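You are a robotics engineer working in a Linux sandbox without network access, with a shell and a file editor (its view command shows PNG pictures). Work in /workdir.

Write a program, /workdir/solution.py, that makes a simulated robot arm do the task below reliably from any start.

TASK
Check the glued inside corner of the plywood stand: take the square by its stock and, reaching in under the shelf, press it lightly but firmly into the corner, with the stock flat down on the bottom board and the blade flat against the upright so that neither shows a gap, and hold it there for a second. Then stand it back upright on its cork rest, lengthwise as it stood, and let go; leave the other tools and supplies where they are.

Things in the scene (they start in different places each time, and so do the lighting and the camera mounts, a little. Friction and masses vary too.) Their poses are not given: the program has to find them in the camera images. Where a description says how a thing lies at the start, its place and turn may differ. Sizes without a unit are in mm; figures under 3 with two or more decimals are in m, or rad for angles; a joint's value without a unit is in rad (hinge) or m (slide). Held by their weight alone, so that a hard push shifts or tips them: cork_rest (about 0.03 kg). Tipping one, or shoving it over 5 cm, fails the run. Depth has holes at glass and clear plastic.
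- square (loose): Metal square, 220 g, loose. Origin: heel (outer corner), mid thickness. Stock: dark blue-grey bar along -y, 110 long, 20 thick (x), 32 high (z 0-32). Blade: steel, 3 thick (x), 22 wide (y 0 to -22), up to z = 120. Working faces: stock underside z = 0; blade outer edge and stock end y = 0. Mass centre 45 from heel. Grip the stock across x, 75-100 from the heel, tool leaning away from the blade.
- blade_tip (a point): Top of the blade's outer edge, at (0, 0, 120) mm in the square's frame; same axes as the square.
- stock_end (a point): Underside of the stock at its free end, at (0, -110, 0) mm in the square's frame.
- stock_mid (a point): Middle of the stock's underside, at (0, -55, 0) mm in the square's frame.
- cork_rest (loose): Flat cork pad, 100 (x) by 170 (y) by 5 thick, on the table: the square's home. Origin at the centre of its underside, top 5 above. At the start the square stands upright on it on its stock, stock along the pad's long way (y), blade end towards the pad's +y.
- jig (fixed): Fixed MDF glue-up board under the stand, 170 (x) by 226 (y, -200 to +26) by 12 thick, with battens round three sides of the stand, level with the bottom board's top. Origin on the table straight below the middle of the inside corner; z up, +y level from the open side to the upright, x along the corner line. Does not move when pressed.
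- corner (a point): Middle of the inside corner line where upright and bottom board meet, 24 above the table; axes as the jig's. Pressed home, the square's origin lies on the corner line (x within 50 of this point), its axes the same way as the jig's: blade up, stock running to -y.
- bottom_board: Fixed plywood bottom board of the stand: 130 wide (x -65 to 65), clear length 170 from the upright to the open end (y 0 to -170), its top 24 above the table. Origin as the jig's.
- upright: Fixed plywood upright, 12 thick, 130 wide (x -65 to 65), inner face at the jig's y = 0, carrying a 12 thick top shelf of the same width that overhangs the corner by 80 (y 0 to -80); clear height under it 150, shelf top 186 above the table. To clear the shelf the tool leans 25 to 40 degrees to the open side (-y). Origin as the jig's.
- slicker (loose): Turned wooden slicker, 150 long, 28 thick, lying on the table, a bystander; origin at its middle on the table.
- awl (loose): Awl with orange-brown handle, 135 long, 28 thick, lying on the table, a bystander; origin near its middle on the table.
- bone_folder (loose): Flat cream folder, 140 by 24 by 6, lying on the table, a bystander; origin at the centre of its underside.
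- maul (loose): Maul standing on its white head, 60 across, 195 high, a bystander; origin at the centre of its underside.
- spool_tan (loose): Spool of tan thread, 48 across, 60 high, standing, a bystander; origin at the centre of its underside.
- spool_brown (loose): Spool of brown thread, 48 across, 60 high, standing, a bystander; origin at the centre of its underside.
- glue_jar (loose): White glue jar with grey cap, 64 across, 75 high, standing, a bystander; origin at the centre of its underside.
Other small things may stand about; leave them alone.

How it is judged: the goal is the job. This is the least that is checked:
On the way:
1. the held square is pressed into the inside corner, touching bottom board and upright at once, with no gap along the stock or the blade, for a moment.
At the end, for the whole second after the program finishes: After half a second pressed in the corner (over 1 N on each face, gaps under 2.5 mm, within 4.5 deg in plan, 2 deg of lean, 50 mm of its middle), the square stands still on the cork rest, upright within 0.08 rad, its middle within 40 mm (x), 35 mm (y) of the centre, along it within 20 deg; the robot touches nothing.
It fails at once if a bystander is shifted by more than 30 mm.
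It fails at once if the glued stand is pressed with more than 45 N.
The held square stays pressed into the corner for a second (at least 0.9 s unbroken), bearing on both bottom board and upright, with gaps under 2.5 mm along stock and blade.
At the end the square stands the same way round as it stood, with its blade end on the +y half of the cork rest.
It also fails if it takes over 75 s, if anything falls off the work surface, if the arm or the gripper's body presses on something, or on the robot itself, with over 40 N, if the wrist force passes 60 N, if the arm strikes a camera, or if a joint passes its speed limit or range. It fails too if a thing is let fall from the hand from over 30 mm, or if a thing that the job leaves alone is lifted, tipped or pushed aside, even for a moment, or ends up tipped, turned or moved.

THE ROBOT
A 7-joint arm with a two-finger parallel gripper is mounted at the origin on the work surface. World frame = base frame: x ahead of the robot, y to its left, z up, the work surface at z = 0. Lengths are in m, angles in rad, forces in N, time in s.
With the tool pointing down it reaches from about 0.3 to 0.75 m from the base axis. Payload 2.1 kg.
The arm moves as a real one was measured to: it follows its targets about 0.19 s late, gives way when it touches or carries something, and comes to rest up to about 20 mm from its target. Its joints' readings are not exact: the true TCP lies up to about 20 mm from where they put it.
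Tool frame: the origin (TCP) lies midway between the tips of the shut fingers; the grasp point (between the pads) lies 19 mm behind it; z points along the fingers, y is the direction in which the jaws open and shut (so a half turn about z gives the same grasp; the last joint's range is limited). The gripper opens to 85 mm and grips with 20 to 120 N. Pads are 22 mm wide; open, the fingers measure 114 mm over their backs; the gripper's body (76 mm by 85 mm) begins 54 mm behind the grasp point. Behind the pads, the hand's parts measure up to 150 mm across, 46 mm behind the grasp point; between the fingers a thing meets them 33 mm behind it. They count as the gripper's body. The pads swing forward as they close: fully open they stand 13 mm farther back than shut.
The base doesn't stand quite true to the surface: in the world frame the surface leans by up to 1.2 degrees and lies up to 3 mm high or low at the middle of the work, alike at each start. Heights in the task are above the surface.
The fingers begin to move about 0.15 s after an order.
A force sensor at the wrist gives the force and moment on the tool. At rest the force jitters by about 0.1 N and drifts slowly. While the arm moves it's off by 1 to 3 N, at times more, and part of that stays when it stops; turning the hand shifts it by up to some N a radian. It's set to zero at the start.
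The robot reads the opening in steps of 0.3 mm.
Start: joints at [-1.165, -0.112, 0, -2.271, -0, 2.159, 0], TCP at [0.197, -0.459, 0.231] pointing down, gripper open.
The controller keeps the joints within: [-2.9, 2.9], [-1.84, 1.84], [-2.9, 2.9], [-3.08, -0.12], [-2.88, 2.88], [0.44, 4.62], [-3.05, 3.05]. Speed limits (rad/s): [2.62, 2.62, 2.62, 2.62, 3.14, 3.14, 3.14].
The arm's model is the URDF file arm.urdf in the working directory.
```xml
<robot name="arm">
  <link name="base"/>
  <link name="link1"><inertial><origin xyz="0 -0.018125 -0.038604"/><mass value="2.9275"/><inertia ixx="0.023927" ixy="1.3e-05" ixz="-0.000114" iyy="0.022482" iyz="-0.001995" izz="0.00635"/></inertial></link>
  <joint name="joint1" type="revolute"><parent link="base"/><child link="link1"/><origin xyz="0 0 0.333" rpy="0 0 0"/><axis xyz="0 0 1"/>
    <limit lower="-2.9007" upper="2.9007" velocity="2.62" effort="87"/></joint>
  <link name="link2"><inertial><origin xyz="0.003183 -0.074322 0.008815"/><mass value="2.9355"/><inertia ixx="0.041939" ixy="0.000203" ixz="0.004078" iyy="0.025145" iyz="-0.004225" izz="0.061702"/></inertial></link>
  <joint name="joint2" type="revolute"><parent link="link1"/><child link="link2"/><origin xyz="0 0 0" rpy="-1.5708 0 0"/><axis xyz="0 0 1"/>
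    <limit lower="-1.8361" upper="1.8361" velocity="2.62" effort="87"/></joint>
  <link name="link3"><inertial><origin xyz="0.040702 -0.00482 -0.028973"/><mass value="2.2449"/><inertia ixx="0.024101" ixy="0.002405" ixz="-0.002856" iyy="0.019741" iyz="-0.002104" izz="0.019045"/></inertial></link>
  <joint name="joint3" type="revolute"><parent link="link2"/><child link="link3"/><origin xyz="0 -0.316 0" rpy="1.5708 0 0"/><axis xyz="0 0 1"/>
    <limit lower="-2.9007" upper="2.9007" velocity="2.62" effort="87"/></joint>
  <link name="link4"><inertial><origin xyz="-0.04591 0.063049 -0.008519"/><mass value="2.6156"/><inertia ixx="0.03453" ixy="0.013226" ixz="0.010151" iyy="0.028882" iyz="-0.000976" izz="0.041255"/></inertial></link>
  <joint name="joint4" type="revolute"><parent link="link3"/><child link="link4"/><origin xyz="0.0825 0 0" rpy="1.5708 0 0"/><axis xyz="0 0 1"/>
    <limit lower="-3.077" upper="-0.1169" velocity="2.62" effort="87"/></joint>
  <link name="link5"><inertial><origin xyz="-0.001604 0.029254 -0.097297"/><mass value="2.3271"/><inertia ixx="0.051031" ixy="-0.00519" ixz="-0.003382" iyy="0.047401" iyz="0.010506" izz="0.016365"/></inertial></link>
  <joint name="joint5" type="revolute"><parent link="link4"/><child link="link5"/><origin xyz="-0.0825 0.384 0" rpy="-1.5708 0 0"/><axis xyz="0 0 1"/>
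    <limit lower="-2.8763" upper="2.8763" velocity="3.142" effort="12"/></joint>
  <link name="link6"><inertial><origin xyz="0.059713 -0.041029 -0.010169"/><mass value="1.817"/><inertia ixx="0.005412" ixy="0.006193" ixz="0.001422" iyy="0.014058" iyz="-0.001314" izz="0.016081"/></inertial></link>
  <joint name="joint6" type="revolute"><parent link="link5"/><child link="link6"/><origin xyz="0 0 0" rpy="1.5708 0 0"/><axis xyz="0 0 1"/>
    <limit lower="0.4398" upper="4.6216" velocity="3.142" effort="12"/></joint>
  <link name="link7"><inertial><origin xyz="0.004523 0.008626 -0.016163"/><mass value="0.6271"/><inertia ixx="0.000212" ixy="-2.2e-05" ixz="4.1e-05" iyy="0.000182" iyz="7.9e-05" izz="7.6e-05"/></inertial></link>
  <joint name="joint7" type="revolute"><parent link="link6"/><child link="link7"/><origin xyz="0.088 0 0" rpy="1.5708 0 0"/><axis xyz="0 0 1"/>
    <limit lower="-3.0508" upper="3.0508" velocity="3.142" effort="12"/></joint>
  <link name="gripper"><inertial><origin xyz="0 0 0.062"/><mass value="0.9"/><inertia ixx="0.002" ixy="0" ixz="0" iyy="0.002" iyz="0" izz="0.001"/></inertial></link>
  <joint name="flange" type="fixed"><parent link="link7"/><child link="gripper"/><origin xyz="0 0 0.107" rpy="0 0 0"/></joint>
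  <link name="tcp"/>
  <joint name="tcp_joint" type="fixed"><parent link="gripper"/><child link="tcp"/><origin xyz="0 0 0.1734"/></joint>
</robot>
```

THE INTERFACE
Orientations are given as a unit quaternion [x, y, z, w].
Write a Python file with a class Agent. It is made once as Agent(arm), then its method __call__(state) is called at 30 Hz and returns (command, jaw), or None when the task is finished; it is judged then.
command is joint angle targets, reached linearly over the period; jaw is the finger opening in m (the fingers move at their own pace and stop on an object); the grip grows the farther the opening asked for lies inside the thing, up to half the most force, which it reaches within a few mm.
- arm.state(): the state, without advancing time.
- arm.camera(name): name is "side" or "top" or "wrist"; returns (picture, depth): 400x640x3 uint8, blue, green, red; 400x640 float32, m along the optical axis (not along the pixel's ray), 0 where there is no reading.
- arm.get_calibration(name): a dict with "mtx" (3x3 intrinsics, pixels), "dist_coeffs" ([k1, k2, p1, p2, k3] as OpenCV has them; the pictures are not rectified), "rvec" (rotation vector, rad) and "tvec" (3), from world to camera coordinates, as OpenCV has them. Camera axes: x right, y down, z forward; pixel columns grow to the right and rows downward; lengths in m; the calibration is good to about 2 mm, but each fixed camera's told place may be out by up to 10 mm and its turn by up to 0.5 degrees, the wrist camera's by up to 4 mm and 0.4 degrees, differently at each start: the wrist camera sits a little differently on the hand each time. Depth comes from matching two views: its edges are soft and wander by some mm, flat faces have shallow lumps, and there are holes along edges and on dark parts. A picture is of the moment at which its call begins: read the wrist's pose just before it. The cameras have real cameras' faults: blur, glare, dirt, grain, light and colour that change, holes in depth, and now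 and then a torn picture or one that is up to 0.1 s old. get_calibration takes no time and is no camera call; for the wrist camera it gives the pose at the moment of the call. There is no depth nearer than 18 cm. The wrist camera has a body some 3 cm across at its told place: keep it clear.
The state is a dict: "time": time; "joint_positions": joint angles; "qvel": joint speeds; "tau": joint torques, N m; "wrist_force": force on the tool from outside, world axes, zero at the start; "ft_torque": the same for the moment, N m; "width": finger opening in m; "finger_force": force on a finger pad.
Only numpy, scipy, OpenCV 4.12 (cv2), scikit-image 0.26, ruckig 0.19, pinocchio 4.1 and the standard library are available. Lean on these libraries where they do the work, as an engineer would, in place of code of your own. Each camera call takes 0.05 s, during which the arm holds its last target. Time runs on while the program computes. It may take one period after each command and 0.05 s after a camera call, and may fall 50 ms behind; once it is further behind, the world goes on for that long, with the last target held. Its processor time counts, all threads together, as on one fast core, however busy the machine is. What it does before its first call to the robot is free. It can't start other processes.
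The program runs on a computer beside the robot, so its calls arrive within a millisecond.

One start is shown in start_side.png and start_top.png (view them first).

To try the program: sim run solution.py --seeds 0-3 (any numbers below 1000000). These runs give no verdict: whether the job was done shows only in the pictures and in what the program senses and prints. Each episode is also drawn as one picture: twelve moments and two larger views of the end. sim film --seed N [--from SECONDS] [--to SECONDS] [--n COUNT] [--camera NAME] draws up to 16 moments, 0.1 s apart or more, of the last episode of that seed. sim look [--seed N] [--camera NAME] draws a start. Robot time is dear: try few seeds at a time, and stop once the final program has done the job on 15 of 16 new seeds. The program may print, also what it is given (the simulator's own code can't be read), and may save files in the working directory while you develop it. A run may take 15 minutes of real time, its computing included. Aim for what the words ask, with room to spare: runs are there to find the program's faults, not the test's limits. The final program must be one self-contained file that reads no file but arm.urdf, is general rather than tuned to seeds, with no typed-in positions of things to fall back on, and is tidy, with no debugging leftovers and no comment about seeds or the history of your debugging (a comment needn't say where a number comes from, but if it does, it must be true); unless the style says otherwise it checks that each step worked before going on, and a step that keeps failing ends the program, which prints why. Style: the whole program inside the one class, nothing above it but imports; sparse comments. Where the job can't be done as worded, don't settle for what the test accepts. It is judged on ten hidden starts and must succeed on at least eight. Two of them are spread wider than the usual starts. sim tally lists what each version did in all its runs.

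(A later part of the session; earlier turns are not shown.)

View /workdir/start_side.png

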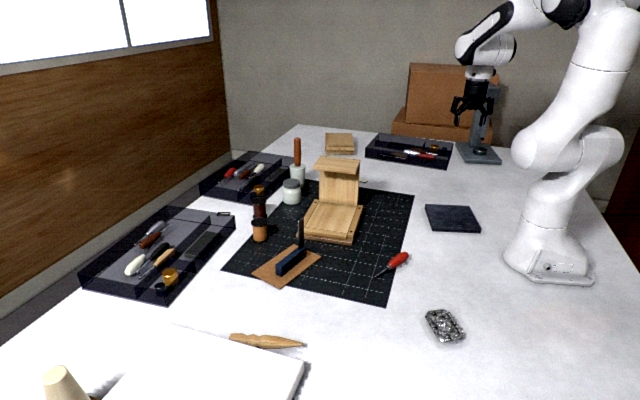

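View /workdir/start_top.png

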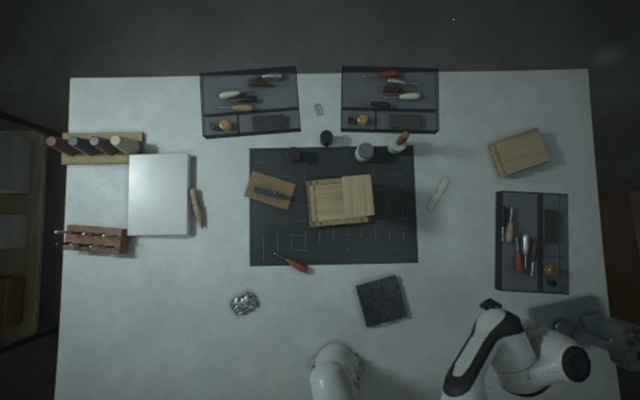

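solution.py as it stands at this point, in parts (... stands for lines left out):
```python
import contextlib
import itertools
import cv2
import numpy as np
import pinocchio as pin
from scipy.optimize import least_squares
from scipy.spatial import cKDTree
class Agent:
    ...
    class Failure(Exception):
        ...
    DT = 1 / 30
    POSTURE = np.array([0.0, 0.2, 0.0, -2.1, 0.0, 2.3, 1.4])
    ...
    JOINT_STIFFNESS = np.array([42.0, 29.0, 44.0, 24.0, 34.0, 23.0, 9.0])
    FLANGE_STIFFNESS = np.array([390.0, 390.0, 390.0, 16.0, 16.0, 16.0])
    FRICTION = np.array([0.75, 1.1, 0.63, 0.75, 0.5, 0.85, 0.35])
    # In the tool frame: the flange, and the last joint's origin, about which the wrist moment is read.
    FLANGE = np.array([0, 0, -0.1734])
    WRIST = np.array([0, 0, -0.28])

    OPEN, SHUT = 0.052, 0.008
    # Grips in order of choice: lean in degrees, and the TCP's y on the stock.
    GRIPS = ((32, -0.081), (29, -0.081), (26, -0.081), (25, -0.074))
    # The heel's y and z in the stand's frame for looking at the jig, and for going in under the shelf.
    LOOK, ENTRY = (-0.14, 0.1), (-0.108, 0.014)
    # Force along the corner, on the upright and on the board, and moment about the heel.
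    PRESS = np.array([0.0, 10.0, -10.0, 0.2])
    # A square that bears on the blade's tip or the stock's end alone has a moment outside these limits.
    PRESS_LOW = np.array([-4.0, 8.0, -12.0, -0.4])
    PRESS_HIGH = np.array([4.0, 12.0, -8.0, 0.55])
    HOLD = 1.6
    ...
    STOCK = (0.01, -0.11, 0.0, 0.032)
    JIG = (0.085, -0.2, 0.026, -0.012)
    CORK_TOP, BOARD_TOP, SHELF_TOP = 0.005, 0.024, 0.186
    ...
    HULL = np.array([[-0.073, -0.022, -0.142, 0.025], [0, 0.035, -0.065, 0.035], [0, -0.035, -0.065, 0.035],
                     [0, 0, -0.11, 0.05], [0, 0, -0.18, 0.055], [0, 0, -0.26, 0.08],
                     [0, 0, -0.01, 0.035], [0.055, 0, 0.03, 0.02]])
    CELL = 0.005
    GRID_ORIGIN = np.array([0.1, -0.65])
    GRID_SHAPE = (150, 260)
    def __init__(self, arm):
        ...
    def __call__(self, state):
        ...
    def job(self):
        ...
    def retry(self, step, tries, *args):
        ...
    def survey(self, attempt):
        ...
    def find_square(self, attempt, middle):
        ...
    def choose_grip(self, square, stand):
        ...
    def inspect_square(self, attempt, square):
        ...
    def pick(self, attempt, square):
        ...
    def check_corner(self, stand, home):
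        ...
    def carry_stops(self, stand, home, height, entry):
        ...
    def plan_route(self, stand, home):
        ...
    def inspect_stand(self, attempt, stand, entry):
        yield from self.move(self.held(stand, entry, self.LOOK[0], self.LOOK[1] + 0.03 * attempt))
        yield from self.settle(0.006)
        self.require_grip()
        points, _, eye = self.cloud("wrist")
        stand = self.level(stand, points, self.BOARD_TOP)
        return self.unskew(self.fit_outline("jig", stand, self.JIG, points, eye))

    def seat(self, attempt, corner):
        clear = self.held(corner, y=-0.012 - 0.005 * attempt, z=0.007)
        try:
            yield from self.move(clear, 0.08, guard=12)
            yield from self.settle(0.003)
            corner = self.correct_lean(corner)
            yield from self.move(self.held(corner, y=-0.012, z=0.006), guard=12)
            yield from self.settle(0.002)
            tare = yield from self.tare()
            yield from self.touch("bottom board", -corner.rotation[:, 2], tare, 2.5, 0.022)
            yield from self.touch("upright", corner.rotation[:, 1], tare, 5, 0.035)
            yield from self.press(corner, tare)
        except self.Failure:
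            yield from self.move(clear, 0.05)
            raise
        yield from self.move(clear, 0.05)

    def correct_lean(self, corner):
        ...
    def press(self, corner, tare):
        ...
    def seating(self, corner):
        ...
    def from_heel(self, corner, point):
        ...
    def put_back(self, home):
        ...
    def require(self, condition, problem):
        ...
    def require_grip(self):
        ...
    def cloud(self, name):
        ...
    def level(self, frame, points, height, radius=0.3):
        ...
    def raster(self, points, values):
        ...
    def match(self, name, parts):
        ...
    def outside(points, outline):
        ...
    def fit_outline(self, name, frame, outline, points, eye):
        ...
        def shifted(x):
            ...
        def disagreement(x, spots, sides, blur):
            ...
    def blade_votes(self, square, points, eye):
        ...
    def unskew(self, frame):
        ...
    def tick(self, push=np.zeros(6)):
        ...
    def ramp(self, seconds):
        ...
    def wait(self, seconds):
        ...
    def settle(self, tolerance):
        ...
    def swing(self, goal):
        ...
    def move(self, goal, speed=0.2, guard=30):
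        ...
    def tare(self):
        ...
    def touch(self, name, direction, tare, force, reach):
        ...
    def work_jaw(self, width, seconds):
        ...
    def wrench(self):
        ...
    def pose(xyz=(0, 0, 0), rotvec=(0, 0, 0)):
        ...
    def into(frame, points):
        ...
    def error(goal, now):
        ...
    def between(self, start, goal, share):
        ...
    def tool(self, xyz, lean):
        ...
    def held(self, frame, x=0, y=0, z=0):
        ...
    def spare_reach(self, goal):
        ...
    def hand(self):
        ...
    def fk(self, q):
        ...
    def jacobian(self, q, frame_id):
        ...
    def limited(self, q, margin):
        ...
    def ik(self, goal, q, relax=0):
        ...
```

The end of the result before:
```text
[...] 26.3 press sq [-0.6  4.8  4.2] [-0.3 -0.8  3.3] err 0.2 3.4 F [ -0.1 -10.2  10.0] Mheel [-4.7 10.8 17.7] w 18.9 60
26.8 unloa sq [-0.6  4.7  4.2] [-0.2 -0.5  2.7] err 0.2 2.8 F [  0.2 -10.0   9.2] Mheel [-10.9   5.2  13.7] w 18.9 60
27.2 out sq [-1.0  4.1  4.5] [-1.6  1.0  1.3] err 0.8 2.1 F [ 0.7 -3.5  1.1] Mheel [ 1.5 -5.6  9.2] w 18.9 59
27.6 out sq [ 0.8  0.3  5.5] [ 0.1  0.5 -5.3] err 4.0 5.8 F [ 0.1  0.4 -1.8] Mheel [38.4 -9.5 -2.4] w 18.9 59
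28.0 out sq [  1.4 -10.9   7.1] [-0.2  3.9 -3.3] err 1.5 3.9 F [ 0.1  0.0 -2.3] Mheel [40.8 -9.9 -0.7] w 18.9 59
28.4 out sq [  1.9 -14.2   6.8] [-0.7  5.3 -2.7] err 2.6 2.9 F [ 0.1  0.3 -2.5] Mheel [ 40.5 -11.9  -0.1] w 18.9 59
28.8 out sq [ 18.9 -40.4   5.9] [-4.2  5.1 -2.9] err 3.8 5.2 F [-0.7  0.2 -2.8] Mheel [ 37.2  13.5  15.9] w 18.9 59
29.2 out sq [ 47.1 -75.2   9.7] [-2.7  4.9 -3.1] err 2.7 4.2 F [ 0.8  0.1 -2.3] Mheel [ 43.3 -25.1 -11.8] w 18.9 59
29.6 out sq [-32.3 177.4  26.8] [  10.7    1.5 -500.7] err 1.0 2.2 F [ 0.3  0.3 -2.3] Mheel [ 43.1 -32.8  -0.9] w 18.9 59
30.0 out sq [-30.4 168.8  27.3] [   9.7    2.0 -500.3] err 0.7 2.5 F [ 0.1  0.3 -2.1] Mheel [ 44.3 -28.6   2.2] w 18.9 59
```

```bash
cd /workdir; python3 - <<'E'
s=open('solution.py').read()
def rep(a,b):
    global s
    assert a in s,a
    s=s.replace(a,b)
rep("""for looking at the jig, and for going in under the shelf.
    LOOK, ENTRY = (-0.14, 0.1), (-0.108, 0.014)""","""to look at the jig, to go in under the shelf, and before touching.
    LOOK, ENTRY, HOVER = (-0.14, 0.1), (-0.108, 0.016), (-0.012, 0.011)""")
rep("self.held(corner, y=-0.012 - 0.005 * attempt, z=0.007)","self.held(corner, 0, *self.HOVER)")
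rep("self.held(corner, y=-0.012, z=0.006)","self.held(corner, 0, *self.HOVER)")
rep("def seat(self, attempt, corner)","def seat(self, _attempt, corner)")
rep("tare, 2.5, 0.022","tare, 2.5, 0.028")
open('solution.py','w').write(s)
E
sed -n 1,300p solution.py; sim run solution.py --seeds 100-105
```

```text
import contextlib
import itertools

import cv2
import numpy as np
import pinocchio as pin
from scipy.optimize import least_squares
from scipy.spatial import cKDTree


class Agent:
    """Presses a try square into the stand's inside corner and puts it back on its rest.

    The job is one generator that yields a command per period. A square pose has its origin
    at the heel, a stand pose at the middle of the corner line.
    """

    class Failure(Exception):
        pass

    DT = 1 / 30
    POSTURE = np.array([0.0, 0.2, 0.0, -2.1, 0.0, 2.3, 1.4])
    # Rough model of the arm, fitted to its logged torques and motion.
    JOINT_STIFFNESS = np.array([42.0, 29.0, 44.0, 24.0, 34.0, 23.0, 9.0])
    FLANGE_STIFFNESS = np.array([390.0, 390.0, 390.0, 16.0, 16.0, 16.0])
    FRICTION = np.array([0.75, 1.1, 0.63, 0.75, 0.5, 0.85, 0.35])
    # In the tool frame: the flange, and the last joint's origin, about which the wrist moment is read.
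    FLANGE = np.array([0, 0, -0.1734])
    WRIST = np.array([0, 0, -0.28])

    OPEN, SHUT = 0.052, 0.008
    # Grips in order of choice: lean in degrees, and the TCP's y on the stock.
    GRIPS = ((32, -0.081), (29, -0.081), (26, -0.081), (25, -0.074))
    # The heel's y and z in the stand's frame to look at the jig, to go in under the shelf, and before touching.
    LOOK, ENTRY, HOVER = (-0.14, 0.1), (-0.108, 0.016), (-0.012, 0.011)
    # Force along the corner, on the upright and on the board, and moment about the heel.
    PRESS = np.array([0.0, 10.0, -10.0, 0.2])
    # A square that bears on the blade's tip or the stock's end alone has a moment outside these limits.
    PRESS_LOW = np.array([-4.0, 8.0, -12.0, -0.4])
    PRESS_HIGH = np.array([4.0, 12.0, -8.0, 0.55])
    HOLD = 1.6

    # Outlines seen from above: half width, y from, y to, height.
    STOCK = (0.01, -0.11, 0.0, 0.032)
    JIG = (0.085, -0.2, 0.026, -0.012)
    CORK_TOP, BOARD_TOP, SHELF_TOP = 0.005, 0.024, 0.186
    # Spheres (x, y, z, radius) round the camera, hand and held stock, in the tool frame.
    HULL = np.array([[-0.073, -0.022, -0.142, 0.025], [0, 0.035, -0.065, 0.035], [0, -0.035, -0.065, 0.035],
                     [0, 0, -0.11, 0.05], [0, 0, -0.18, 0.055], [0, 0, -0.26, 0.08],
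                     [0, 0, -0.01, 0.035], [0.055, 0, 0.03, 0.02]])

    CELL = 0.005
    GRID_ORIGIN = np.array([0.1, -0.65])
    GRID_SHAPE = (150, 260)

    def __init__(self, arm):
        cv2.setNumThreads(1)
        self.arm = arm
        self.model = pin.buildModelFromUrdf("arm.urdf")
        self.data = self.model.createData()
        self.tcp_id = self.model.getFrameId("tcp")
        self.flange_id = self.model.getFrameId("gripper")
        self.rays = {}
        self.jaw = self.OPEN
        self.trim = np.zeros(7)
        self.state = self.q = self.past = self.table = self.obstacles = self.grip = None
        self.steps = self.job()

    def __call__(self, state):
        self.state = state
        try:
            return next(self.steps, None)
        except self.Failure as failure:
            print("Stopped:", failure)
            return None

    # The job

    def job(self):
        self.q = np.array(self.state["joint_positions"])
        self.past = [self.q] * 3
        stand, middle = yield from self.retry(self.survey, 4)
        yield from self.move(self.pose((0, 0, 0.1)) * self.fk(self.q))
        square = yield from self.retry(self.find_square, 3, middle)
        self.choose_grip(square, stand)
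        home = yield from self.retry(self.pick, 3, square)
        try:
            yield from self.check_corner(stand, home)
        except self.Failure as failure:
            print("Putting the square back:", failure)
            yield from self.put_back(home)
            raise
        yield from self.put_back(home)
        yield from self.retry(self.inspect_square, 3, home)
        print("Done: the square sat flat in the corner and is back on its rest.")

    def retry(self, step, tries, *args):
        for attempt in range(tries - 1):
            try:
                return (yield from step(attempt, *args))
            except self.Failure as failure:
                print("Trying again:", failure)
        return (yield from step(tries - 1, *args))

    def survey(self, attempt):
        """Rough poses of the stand and of the stock's middle, from the top camera."""
        yield from self.wait(0.5 * attempt)
        points, colours, _ = self.cloud("top")
        reach = (points[:, 0] > 0.2) & (np.hypot(points[:, 0], points[:, 1]) < 0.75)
        self.table = self.level(self.pose(), points[reach], 0, radius=0.75)
        points = self.into(self.table, points)
        height = points[:, 2]
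        blue, _, red = colours.T.astype(float)
        warmth = (red - blue) / (red + blue + 20)
        warm = np.clip((warmth - np.median(warmth[reach])) / 0.12, 0, 1)
        shelf = self.raster(points, 2.0 * (np.abs(height - self.SHELF_TOP) < 0.015) - 1)
        board = self.raster(points, 2.0 * (np.abs(height - self.BOARD_TOP) < 0.011) - 1)
        stock = self.raster(points, ((height > 0.02) & (height < 0.135)) * (2 - 0.7 * warm) - 1)
        cork = self.raster(points, (height < 0.014) * (1 + warm) - 1)
        span = np.linspace
        stand = self.match("stand", [(0.4 * shelf, span(-0.055, 0.055, 4), span(-0.07, 0.002, 3)),
                                     (-0.1 * shelf, (-0.075, 0.075), (-0.07, 0.002)),
                                     (-0.1 * shelf, (-0.055, 0.055), (-0.09, 0.022)),
                                     (0.4 * board, span(-0.075, 0.075, 4), span(-0.18, -0.11, 3))])
        middle = self.match("square", [(0.5 * stock, (0,), span(-0.048, 0.048, 7)),
                                       (0.5 * cork, (-0.038, -0.024, 0.024, 0.038), span(-0.07, 0.07, 4))])
        if middle.rotation[:, 1] @ stand.rotation[:, 1] < 0:
            middle = middle * self.pose(rotvec=(0, 0, np.pi))

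        tops = points[(height > 0.04) & (height < 0.23) & (points[:, 0] > 0.25)]
        tops = tops[(self.outside(self.into(stand, tops), self.JIG) > 0.02)
                    & (np.linalg.norm(self.into(middle, tops)[:, :2], axis=1) > 0.08)]
        self.obstacles = cKDTree(np.vstack([tops * (1, 1, share) for share in (1, 0.8, 0.6, 0.4)]))
        return (self.table * stand * self.pose((0, 0, self.BOARD_TOP)),
                self.table * middle * self.pose((0, 0, self.CORK_TOP)))

    def find_square(self, attempt, middle):
        """Look down from beside the square to locate the stock and tell which end has the blade."""
        aside = (0.08, 0.05, 0.1)[attempt] * -np.sign(middle.rotation[:, 0] @ middle.translation)
        yield from self.swing(middle * self.tool((aside, 0.045 + 0.015 * attempt, 0.25), 0.1))
        yield from self.settle(0.01)
        points, _, eye = self.cloud("wrist")
        middle = self.level(middle, points, self.CORK_TOP)
        local = self.into(middle, points)
        top = local[(np.abs(local - (0, 0, self.STOCK[3])) < (0.05, 0.095, 0.004)).all(axis=1)]
        self.require(len(top) > 200, "the wrist camera does not see the stock")
        square = middle * self.pose((*np.median(top[:, :2], axis=0), 0)) * self.pose((0, 0.055, 0))
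        square = self.fit_outline("stock", square, self.STOCK, points, eye)
        ends = [square, square * self.pose((0, -0.11, 0), (0, 0, np.pi))]
        votes = [self.blade_votes(end, points, eye) for end in ends]
        self.require(abs(votes[0] - votes[1]) > 50, "cannot tell which end of the stock has the blade")
        return ends[np.argmax(votes)]

    def choose_grip(self, square, stand):
        """Lean less where the full lean would stretch the elbow nearly straight."""
        for lean, y in self.GRIPS:
            self.grip = self.tool((0, y, 0.012), np.radians(lean))
            at_stand = max(self.spare_reach(self.held(stand, x, *self.LOOK)) for x in (-0.07, 0.07))
            if self.spare_reach(self.held(square)) > 0.02 and at_stand > 0.03:
                return

    def inspect_square(self, attempt, square):
        """Locate the square from just above the grip, where the joints' errors are nearly those at the grip."""
        spot = ((0, 0, 0.106), (0.02, 0.02, 0.125), (-0.01, 0.01, 0.14))[attempt]
        yield from self.swing(self.held(square, *spot))
        yield from self.settle(0.004)
        points, _, eye = self.cloud("wrist")
        square = self.level(square, points, self.CORK_TOP)
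        return self.unskew(self.fit_outline("stock", square, self.STOCK, points, eye))

    def pick(self, attempt, square):
        square = yield from self.inspect_square(attempt, square)
        try:
            yield from self.move(self.held(square, z=0.045), 0.1, guard=12)
            yield from self.move(self.held(square), 0.05, guard=12)
            yield from self.settle(0.0015)
            yield from self.work_jaw(self.SHUT, 1.2)
            self.require_grip()
            home = self.hand() * self.grip.inverse()
            yield from self.move(self.held(home, z=0.015), 0.05)
            self.require_grip()
            return home
        except self.Failure:
            yield from self.work_jaw(self.OPEN, 0.5)
            yield from self.move(self.held(square, z=0.1), 0.1)
            raise

    def check_corner(self, stand, home):
        height, entry, spot = self.plan_route(stand, home)
        trail, problem = [], None
        try:
            for stop in self.carry_stops(stand, home, height, entry):
                yield from self.move(stop, guard=15)
                trail.append((stop, 0.2))
            stand = yield from self.retry(self.inspect_stand, 3, stand, entry)
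            stop = self.held(stand, entry, *self.ENTRY)
            yield from self.move(stop, 0.12, guard=12)
            trail.append((stop, 0.08))
            yield from self.retry(self.seat, 2, stand * self.pose((spot, 0, 0)))
        except self.Failure as failure:
            problem = failure
        for stop, speed in reversed(trail):
            yield from self.move(stop, speed)
        if problem:
            raise problem

    def carry_stops(self, stand, home, height, entry):
        return [self.held(home, 0, 0.015, height + self.BOARD_TOP), self.held(stand, entry, self.LOOK[0], height)]

    def plan_route(self, stand, home):
        """Carrying height, and offsets along the corner for entry and press: in reach, clear of bystanders."""
        best = (-np.inf, None)
        for route in itertools.product((0.1, 0.21), (0, 0.035, -0.035, 0.07, -0.07, 0.1, -0.1), (0, 0.025, -0.025)):
            height, entry, spot = route
            stops = self.carry_stops(stand, home, height, entry) + [
                self.held(stand, entry, *self.LOOK), self.held(stand, entry, *self.ENTRY), self.held(stand, spot)]
            poses = [self.between(a, b, s) for a, b in zip(stops, stops[1:]) for s in np.linspace(0.1, 1, 10)]
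            centres = np.array([self.into(pose.inverse() * self.table, self.HULL[:, :3]) for pose in poses])
            room = (self.obstacles.query(centres, distance_upper_bound=0.13)[0] - self.HULL[:, 3]).min()
            room = min(room, *map(self.spare_reach, stops[1:]))
            if room > best[0] + 0.003:
                best = (room, route)
            if room > 0.04:
                break
        self.require(best[0] > 0, "there is no clear way into the stand")
        return best[1]

    def inspect_stand(self, attempt, stand, entry):
        yield from self.move(self.held(stand, entry, self.LOOK[0], self.LOOK[1] + 0.03 * attempt))
        yield from self.settle(0.006)
        self.require_grip()
        points, _, eye = self.cloud("wrist")
        stand = self.level(stand, points, self.BOARD_TOP)
        return self.unskew(self.fit_outline("jig", stand, self.JIG, points, eye))

    def seat(self, _attempt, corner):
        clear = self.held(corner, 0, *self.HOVER)
        try:
            yield from self.move(clear, 0.08, guard=12)
            yield from self.settle(0.003)
            corner = self.correct_lean(corner)
            yield from self.move(self.held(corner, 0, *self.HOVER), guard=12)
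            yield from self.settle(0.002)
            tare = yield from self.tare()
            yield from self.touch("bottom board", -corner.rotation[:, 2], tare, 2.5, 0.028)
            yield from self.touch("upright", corner.rotation[:, 1], tare, 5, 0.035)
            yield from self.press(corner, tare)
        except self.Failure:
            yield from self.move(clear, 0.05)
            raise
        yield from self.move(clear, 0.05)

    def correct_lean(self, corner):
        """The joints' errors change on the way in, so take the sideways lean from the table again."""
        points, _, _ = self.cloud("wrist")
        with contextlib.suppress(self.Failure):
            change = corner.inverse() * self.level(corner, points, self.BOARD_TOP)
            lean = pin.log3(change.rotation)[1]
            if abs(lean) < 0.025 and abs(change.translation[2]) < 0.008:
                return corner * self.pose(rotvec=(0, lean, 0))
        return corner

    def press(self, corner, tare):
        """Control force on both faces and moment about the heel, so that the corner itself aligns the square."""
        followed = self.seating(corner)
        felt, extra, steady, previous = 0.3 * self.PRESS, np.zeros(4), 0, followed
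        for step in range(int(7 / self.DT)):
            share = min(1, 0.3 + step * self.DT)
            seating = self.seating(corner)
            followed = followed + 0.2 * (seating - followed)
            self.q = self.ik(corner * self.pose(followed[:3], (followed[3], 0, 0)) * self.grip, self.q)
            at_heel = np.linalg.solve(self.from_heel(corner, self.WRIST), tare - self.wrench())
            felt += 0.2 * (at_heel[:4] - felt)
            extra += self.DT * (share * self.PRESS - felt) * (1, 1, 1, 2)
            extra = np.clip(extra, (-4, -8, -8, -2.5), (4, 8, 8, 2.5))
            push = self.from_heel(corner, self.FLANGE)[:, :4] @ ((share - 0.3) * self.PRESS + extra)
            yield from self.tick(push)
            bearing = ((felt > self.PRESS_LOW) & (felt < self.PRESS_HIGH)).all()
            if bearing and (np.abs(seating - previous) < (0.002, 0.001, 0.001, 0.005)).all():
                steady += self.DT
            else:
                steady, previous = 0, seating
            astray = (np.abs(seating) > (0.02, 0.02, 0.015, 0.08)).any() or np.abs(felt).max() > 22
            if steady >= self.HOLD or astray:
                break
        for s in self.ramp(0.5):
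            yield from self.tick((1 - s) * push)
        self.require(steady >= self.HOLD, "the square does not sit flat and steady in the corner")
        self.require_grip()
        print(f"Held for {steady:.1f} s with {felt[1]:.1f} N towards the upright, {-felt[2]:.1f} N towards the board "
              f"and {felt[3]:.2f} N m about the heel.")
        # The square is now level, so any pitch left is how far it has turned between the pads.
        self.grip = pin.SE3(pin.exp3(np.array([seating[3], 0, 0])) @ self.grip.rotation, self.grip.translation)

    def seating(self, corner):
        """The held square's place and pitch in the corner's frame."""
        square = corner.inverse() * self.hand() * self.grip.inverse()
        return np.r_[square.translation, pin.log3(square.rotation)[0]]

    def from_heel(self, corner, point):
seed 100: ran (39.68 s, 0.84 s of it while the program computed)
  peaks (forces smoothed over 0.04 s; joint_speed as a share of its limit): {'wrist_N': 13.88, 'joint_speed': 0.37}
  printed:
    Held for 1.6 s with 11.1 N towards the upright, 9.9 N towards the board and -0.16 N m about the heel.
    Done: the square sat flat in the corner and is back on its rest.
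seed 101: ran (40.61 s, 0.91 s of it while the program computed)
  peaks (forces smoothed over 0.04 s; joint_speed as a share of its limit): {'wrist_N': 13.16, 'joint_speed': 0.39}
  printed:
    Held for 1.6 s with 10.3 N towards the upright, 9.9 N towards the board and 0.04 N m about the heel.
    Done: the square sat flat in the corner and is back on its rest.
seed 102: ran (41.33 s, 0.79 s of it while the program computed)
  peaks (forces smoothed over 0.04 s; joint_speed as a share of its limit): {'wrist_N': 14.92, 'joint_speed': 0.39}
  printed:
    Held for 1.6 s with 10.3 N towards the upright, 10.0 N towards the board and 0.01 N m about the heel.
    Done: the square sat flat in the corner and is back on its rest.
seed 103: ran (38.63 s, 1.03 s of it while the program computed)
  peaks (forces smoothed over 0.04 s; joint_speed as a share of its limit): {'wrist_N': 15.14, 'joint_speed': 0.37}
  printed:
    Held for 1.6 s with 11.1 N towards the upright, 11.8 N towards the board and 0.36 N m about the heel.
    Done: the square sat flat in the corner and is back on its rest.
seed 104: ran (39.59 s, 0.56 s of it while the program computed)
  peaks (forces smoothed over 0.04 s; joint_speed as a share of its limit): {'wrist_N': 13.57, 'joint_speed': 0.39}
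  printed:
    Held for 1.6 s with 11.0 N towards the upright, 10.1 N towards the board and -0.13 N m about the heel.
    Done: the square sat flat in the corner and is back on its rest.
seed 105: ran (39.41 s, 0.68 s of it while the program computed)
  peaks (forces smoothed over 0.04 s; joint_speed as a share of its limit): {'wrist_N': 12.27, 'joint_speed': 0.39}
  printed:
    Held for 1.6 s with 9.9 N towards the upright, 9.6 N towards the board and 0.17 N m about the heel.
    Done: the square sat flat in the corner and is back on its rest.
seed 100 drawn, picture: /workdir/pics/film_33_100.png
seed 101 drawn, picture: /workdir/pics/film_33_101.png
seed 102 drawn, picture: /workdir/pics/film_33_102.png
seed 103 drawn, picture: /workdir/pics/film_33_103.png
seed 104 drawn, picture: /workdir/pics/film_33_104.png
seed 105 drawn, picture: /workdir/pics/film_33_105.png
6 run
```

```bash
cd /workdir; sim run solution.py --seeds 106-115 | cut -c1-170; sim tally; python3 -c "
import cv2,glob,numpy as np
ims=[cv2.resize(cv2.imread(glob.glob(f'pics/film_*_{s}.png')[0])[675:],None,fx=.55,fy=.55,interpolation=3) for s in range(100,116)];ims+=[ims[0]*0]*2
cv2.imwrite('m.png',np.vstack([np.hstack(ims[i*3:i*3+3]) for i in range(6)]))"
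```

View /workdir/m.png

```text
seed 106: ran (40.63 s, 0.8 s of it while the program computed)
  peaks (forces smoothed over 0.04 s; joint_speed as a share of its limit): {'wrist_N': 13.13, 'joint_speed': 0.39}
  printed:
    Held for 1.6 s with 10.2 N towards the upright, 10.1 N towards the board and 0.04 N m about the heel.
    Done: the square sat flat in the corner and is back on its rest.
seed 107: ran (38.25 s, 0.85 s of it while the program computed)
  peaks (forces smoothed over 0.04 s; joint_speed as a share of its limit): {'wrist_N': 13.18, 'joint_speed': 0.36}
  printed:
    Held for 1.6 s with 10.4 N towards the upright, 10.2 N towards the board and 0.16 N m about the heel.
    Done: the square sat flat in the corner and is back on its rest.
seed 108: ran (39.48 s, 1.25 s of it while the program computed)
  peaks (forces smoothed over 0.04 s; joint_speed as a share of its limit): {'wrist_N': 13.94, 'joint_speed': 0.37}
  printed:
    Held for 1.6 s with 11.2 N towards the upright, 9.7 N towards the board and -0.21 N m about the heel.
    Done: the square sat flat in the corner and is back on its rest.
seed 109: ran (39.68 s, 1.08 s of it while the program computed)
  peaks (forces smoothed over 0.04 s; joint_speed as a share of its limit): {'wrist_N': 13.86, 'joint_speed': 0.38}
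  printed:
    Held for 1.6 s with 10.7 N towards the upright, 9.9 N towards the board and 0.14 N m about the heel.
    Done: the square sat flat in the corner and is back on its rest.
seed 110: ran (40.28 s, 0.84 s of it while the program computed)
  peaks (forces smoothed over 0.04 s; joint_speed as a share of its limit): {'wrist_N': 12.91, 'joint_speed': 0.39}
  printed:
    Held for 1.6 s with 10.5 N towards the upright, 9.9 N towards the board and -0.05 N m about the heel.
    Done: the square sat flat in the corner and is back on its rest.
seed 111: ran (39.71 s, 1.18 s of it while the program computed)
  peaks (forces smoothed over 0.04 s; joint_speed as a share of its limit): {'wrist_N': 14.0, 'joint_speed': 0.36}
  printed:
    Held for 1.6 s with 10.6 N towards the upright, 10.7 N towards the board and 0.24 N m about the heel.
    Done: the square sat flat in the corner and is back on its rest.
seed 112: ran (40.89 s, 1.66 s of it while the program computed)
  peaks (forces smoothed over 0.04 s; joint_speed as a share of its limit): {'wrist_N': 13.54, 'joint_speed': 0.39}
  printed:
    Held for 1.6 s with 10.8 N towards the upright, 9.7 N towards the board and -0.13 N m about the heel.
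    Done: the square sat flat in the corner and is back on its rest.
seed 113: ran (40.01 s, 0.78 s of it while the program computed)
  peaks (forces smoothed over 0.04 s; joint_speed as a share of its limit): {'wrist_N': 14.07, 'joint_speed': 0.39}
  printed:
    Held for 1.6 s with 10.1 N towards the upright, 9.9 N towards the board and 0.26 N m about the heel.
    Done: the square sat flat in the corner and is back on its rest.
seed 114: ran (40.84 s, 0.97 s of it while the program computed)
  peaks (forces smoothed over 0.04 s; joint_speed as a share of its limit): {'wrist_N': 14.58, 'joint_speed': 0.39}
  printed:
    Held for 1.6 s with 10.8 N towards the upright, 11.6 N towards the board and 0.21 N m about the heel.
    Done: the square sat flat in the corner and is back on its rest.
seed 115: ran (40.13 s, 0.62 s of it while the program computed)
  peaks (forces smoothed over 0.04 s; joint_speed as a share of its limit): {'wrist_N': 12.99, 'joint_speed': 0.39}
  printed:
    Held for 1.6 s with 10.1 N towards the upright, 9.9 N towards the board and 0.10 N m about the heel.
    Done: the square sat flat in the corner and is back on its rest.
seed 106 drawn, picture: /workdir/pics/film_43_106.png
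seed 107 drawn, picture: /workdir/pics/film_43_107.png
seed 108 drawn, picture: /workdir/pics/film_43_108.png
seed 109 drawn, picture: /workdir/pics/film_43_109.png
seed 110 drawn, picture: /workdir/pics/film_43_110.png
seed 111 drawn, picture: /workdir/pics/film_43_111.png
seed 112 drawn, picture: /workdir/pics/film_43_112.png
seed 113 drawn, picture: /workdir/pics/film_43_113.png
seed 114 drawn, picture: /workdir/pics/film_43_114.png
seed 115 drawn, picture: /workdir/pics/film_43_115.png
10 run
version 1, grab.py: 2 runs, on seeds 0-1; peak wrist force 0 N, highest fall 0 mm, largest shift of a thing to be left alone 2 mm
version 2, grab.py: 10 runs, on seeds 2-11; peak wrist force 0 N, highest fall 0 mm, largest shift of a thing to be left alone 2 mm
version 3, exp1.py: 1 runs, on seeds 0; peak wrist force 2 N, highest fall 0 mm, largest shift of a thing to be left alone 3 mm
version 4, dev.py: 1 runs, on seeds 0; peak wrist force 17 N, highest fall 0 mm, largest shift of a thing to be left alone 3 mm
version 5, cal.py: 1 runs, on seeds 1; peak wrist force 7 N, highest fall 0 mm, largest shift of a thing to be left alone 1 mm
version 6, dev.py: 4 runs, on seeds 4-5,10-11; peak wrist force 14 N, highest fall 0 mm, largest shift of a thing to be left alone 3 mm
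version 7, cal.py: 1 runs, on seeds 5; peak wrist force 15 N, highest fall 1 mm, largest shift of a thing to be left alone 3 mm
version 8, dev.py: 4 runs, on seeds 20-23; peak wrist force 14 N, highest fall 0 mm, largest shift of a thing to be left alone 3 mm
version 9, dev.py: 2 runs, on seeds 24-25; peak wrist force 13 N, highest fall 0 mm, largest shift of a thing to be left alone 2 mm
version 10, cal.py: 1 runs, on seeds 10; peak wrist force 15 N, highest fall 0 mm, largest shift of a thing to be left alone 2 mm
version 11, solution.py as it stands: 16 runs, on seeds 100-115; peak wrist force 15 N, highest fall 0 mm, largest shift of a thing to be left alone 4 mm
```

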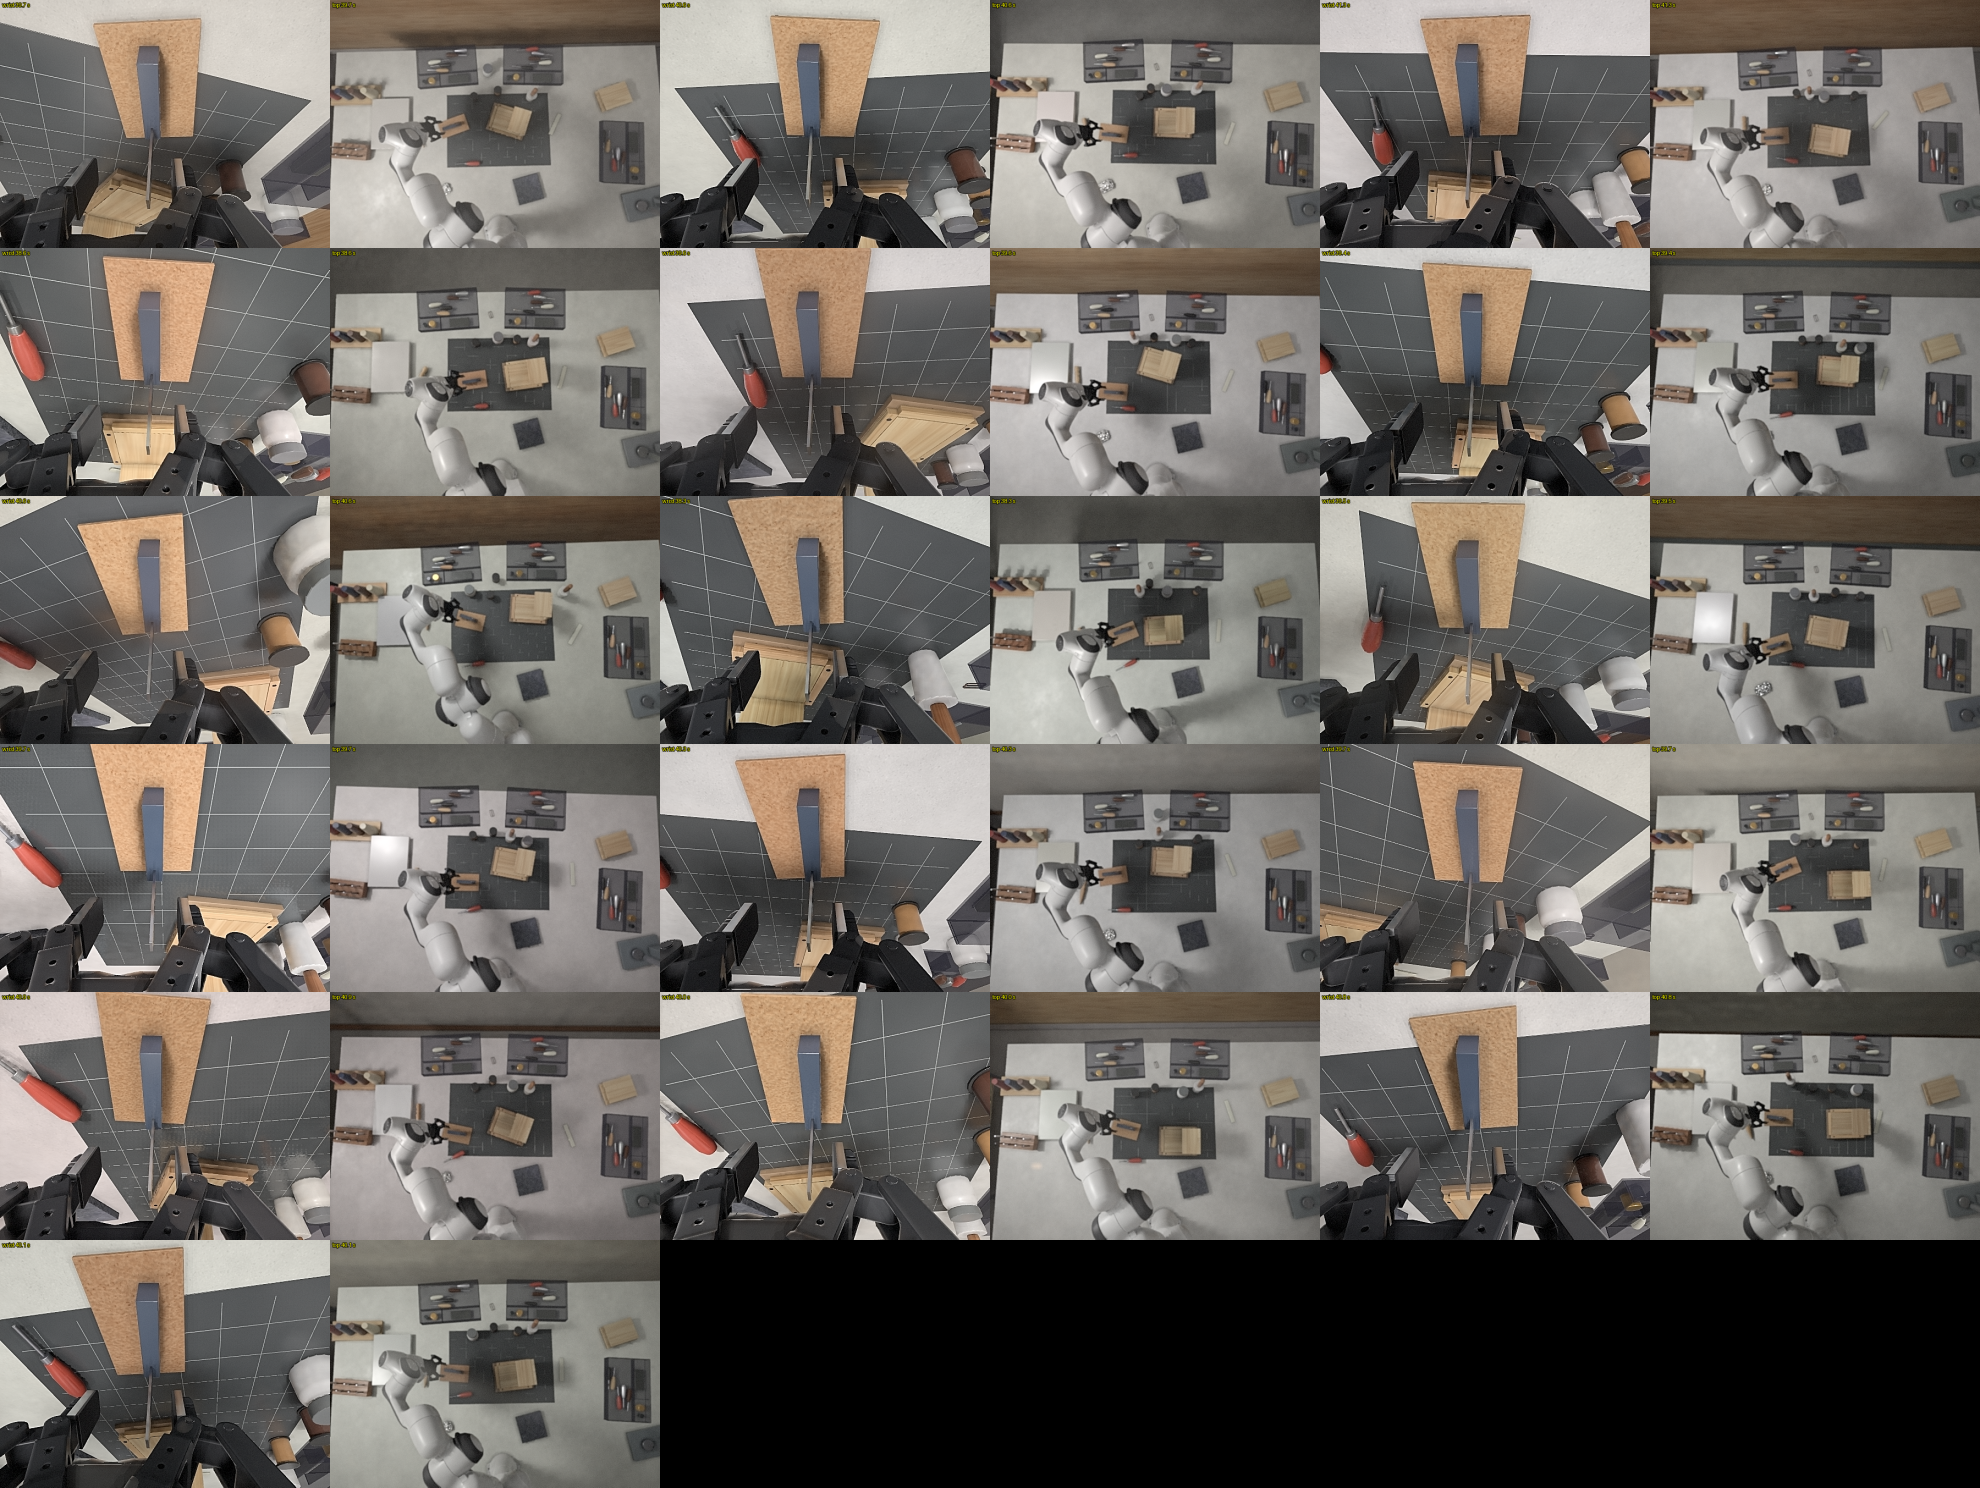

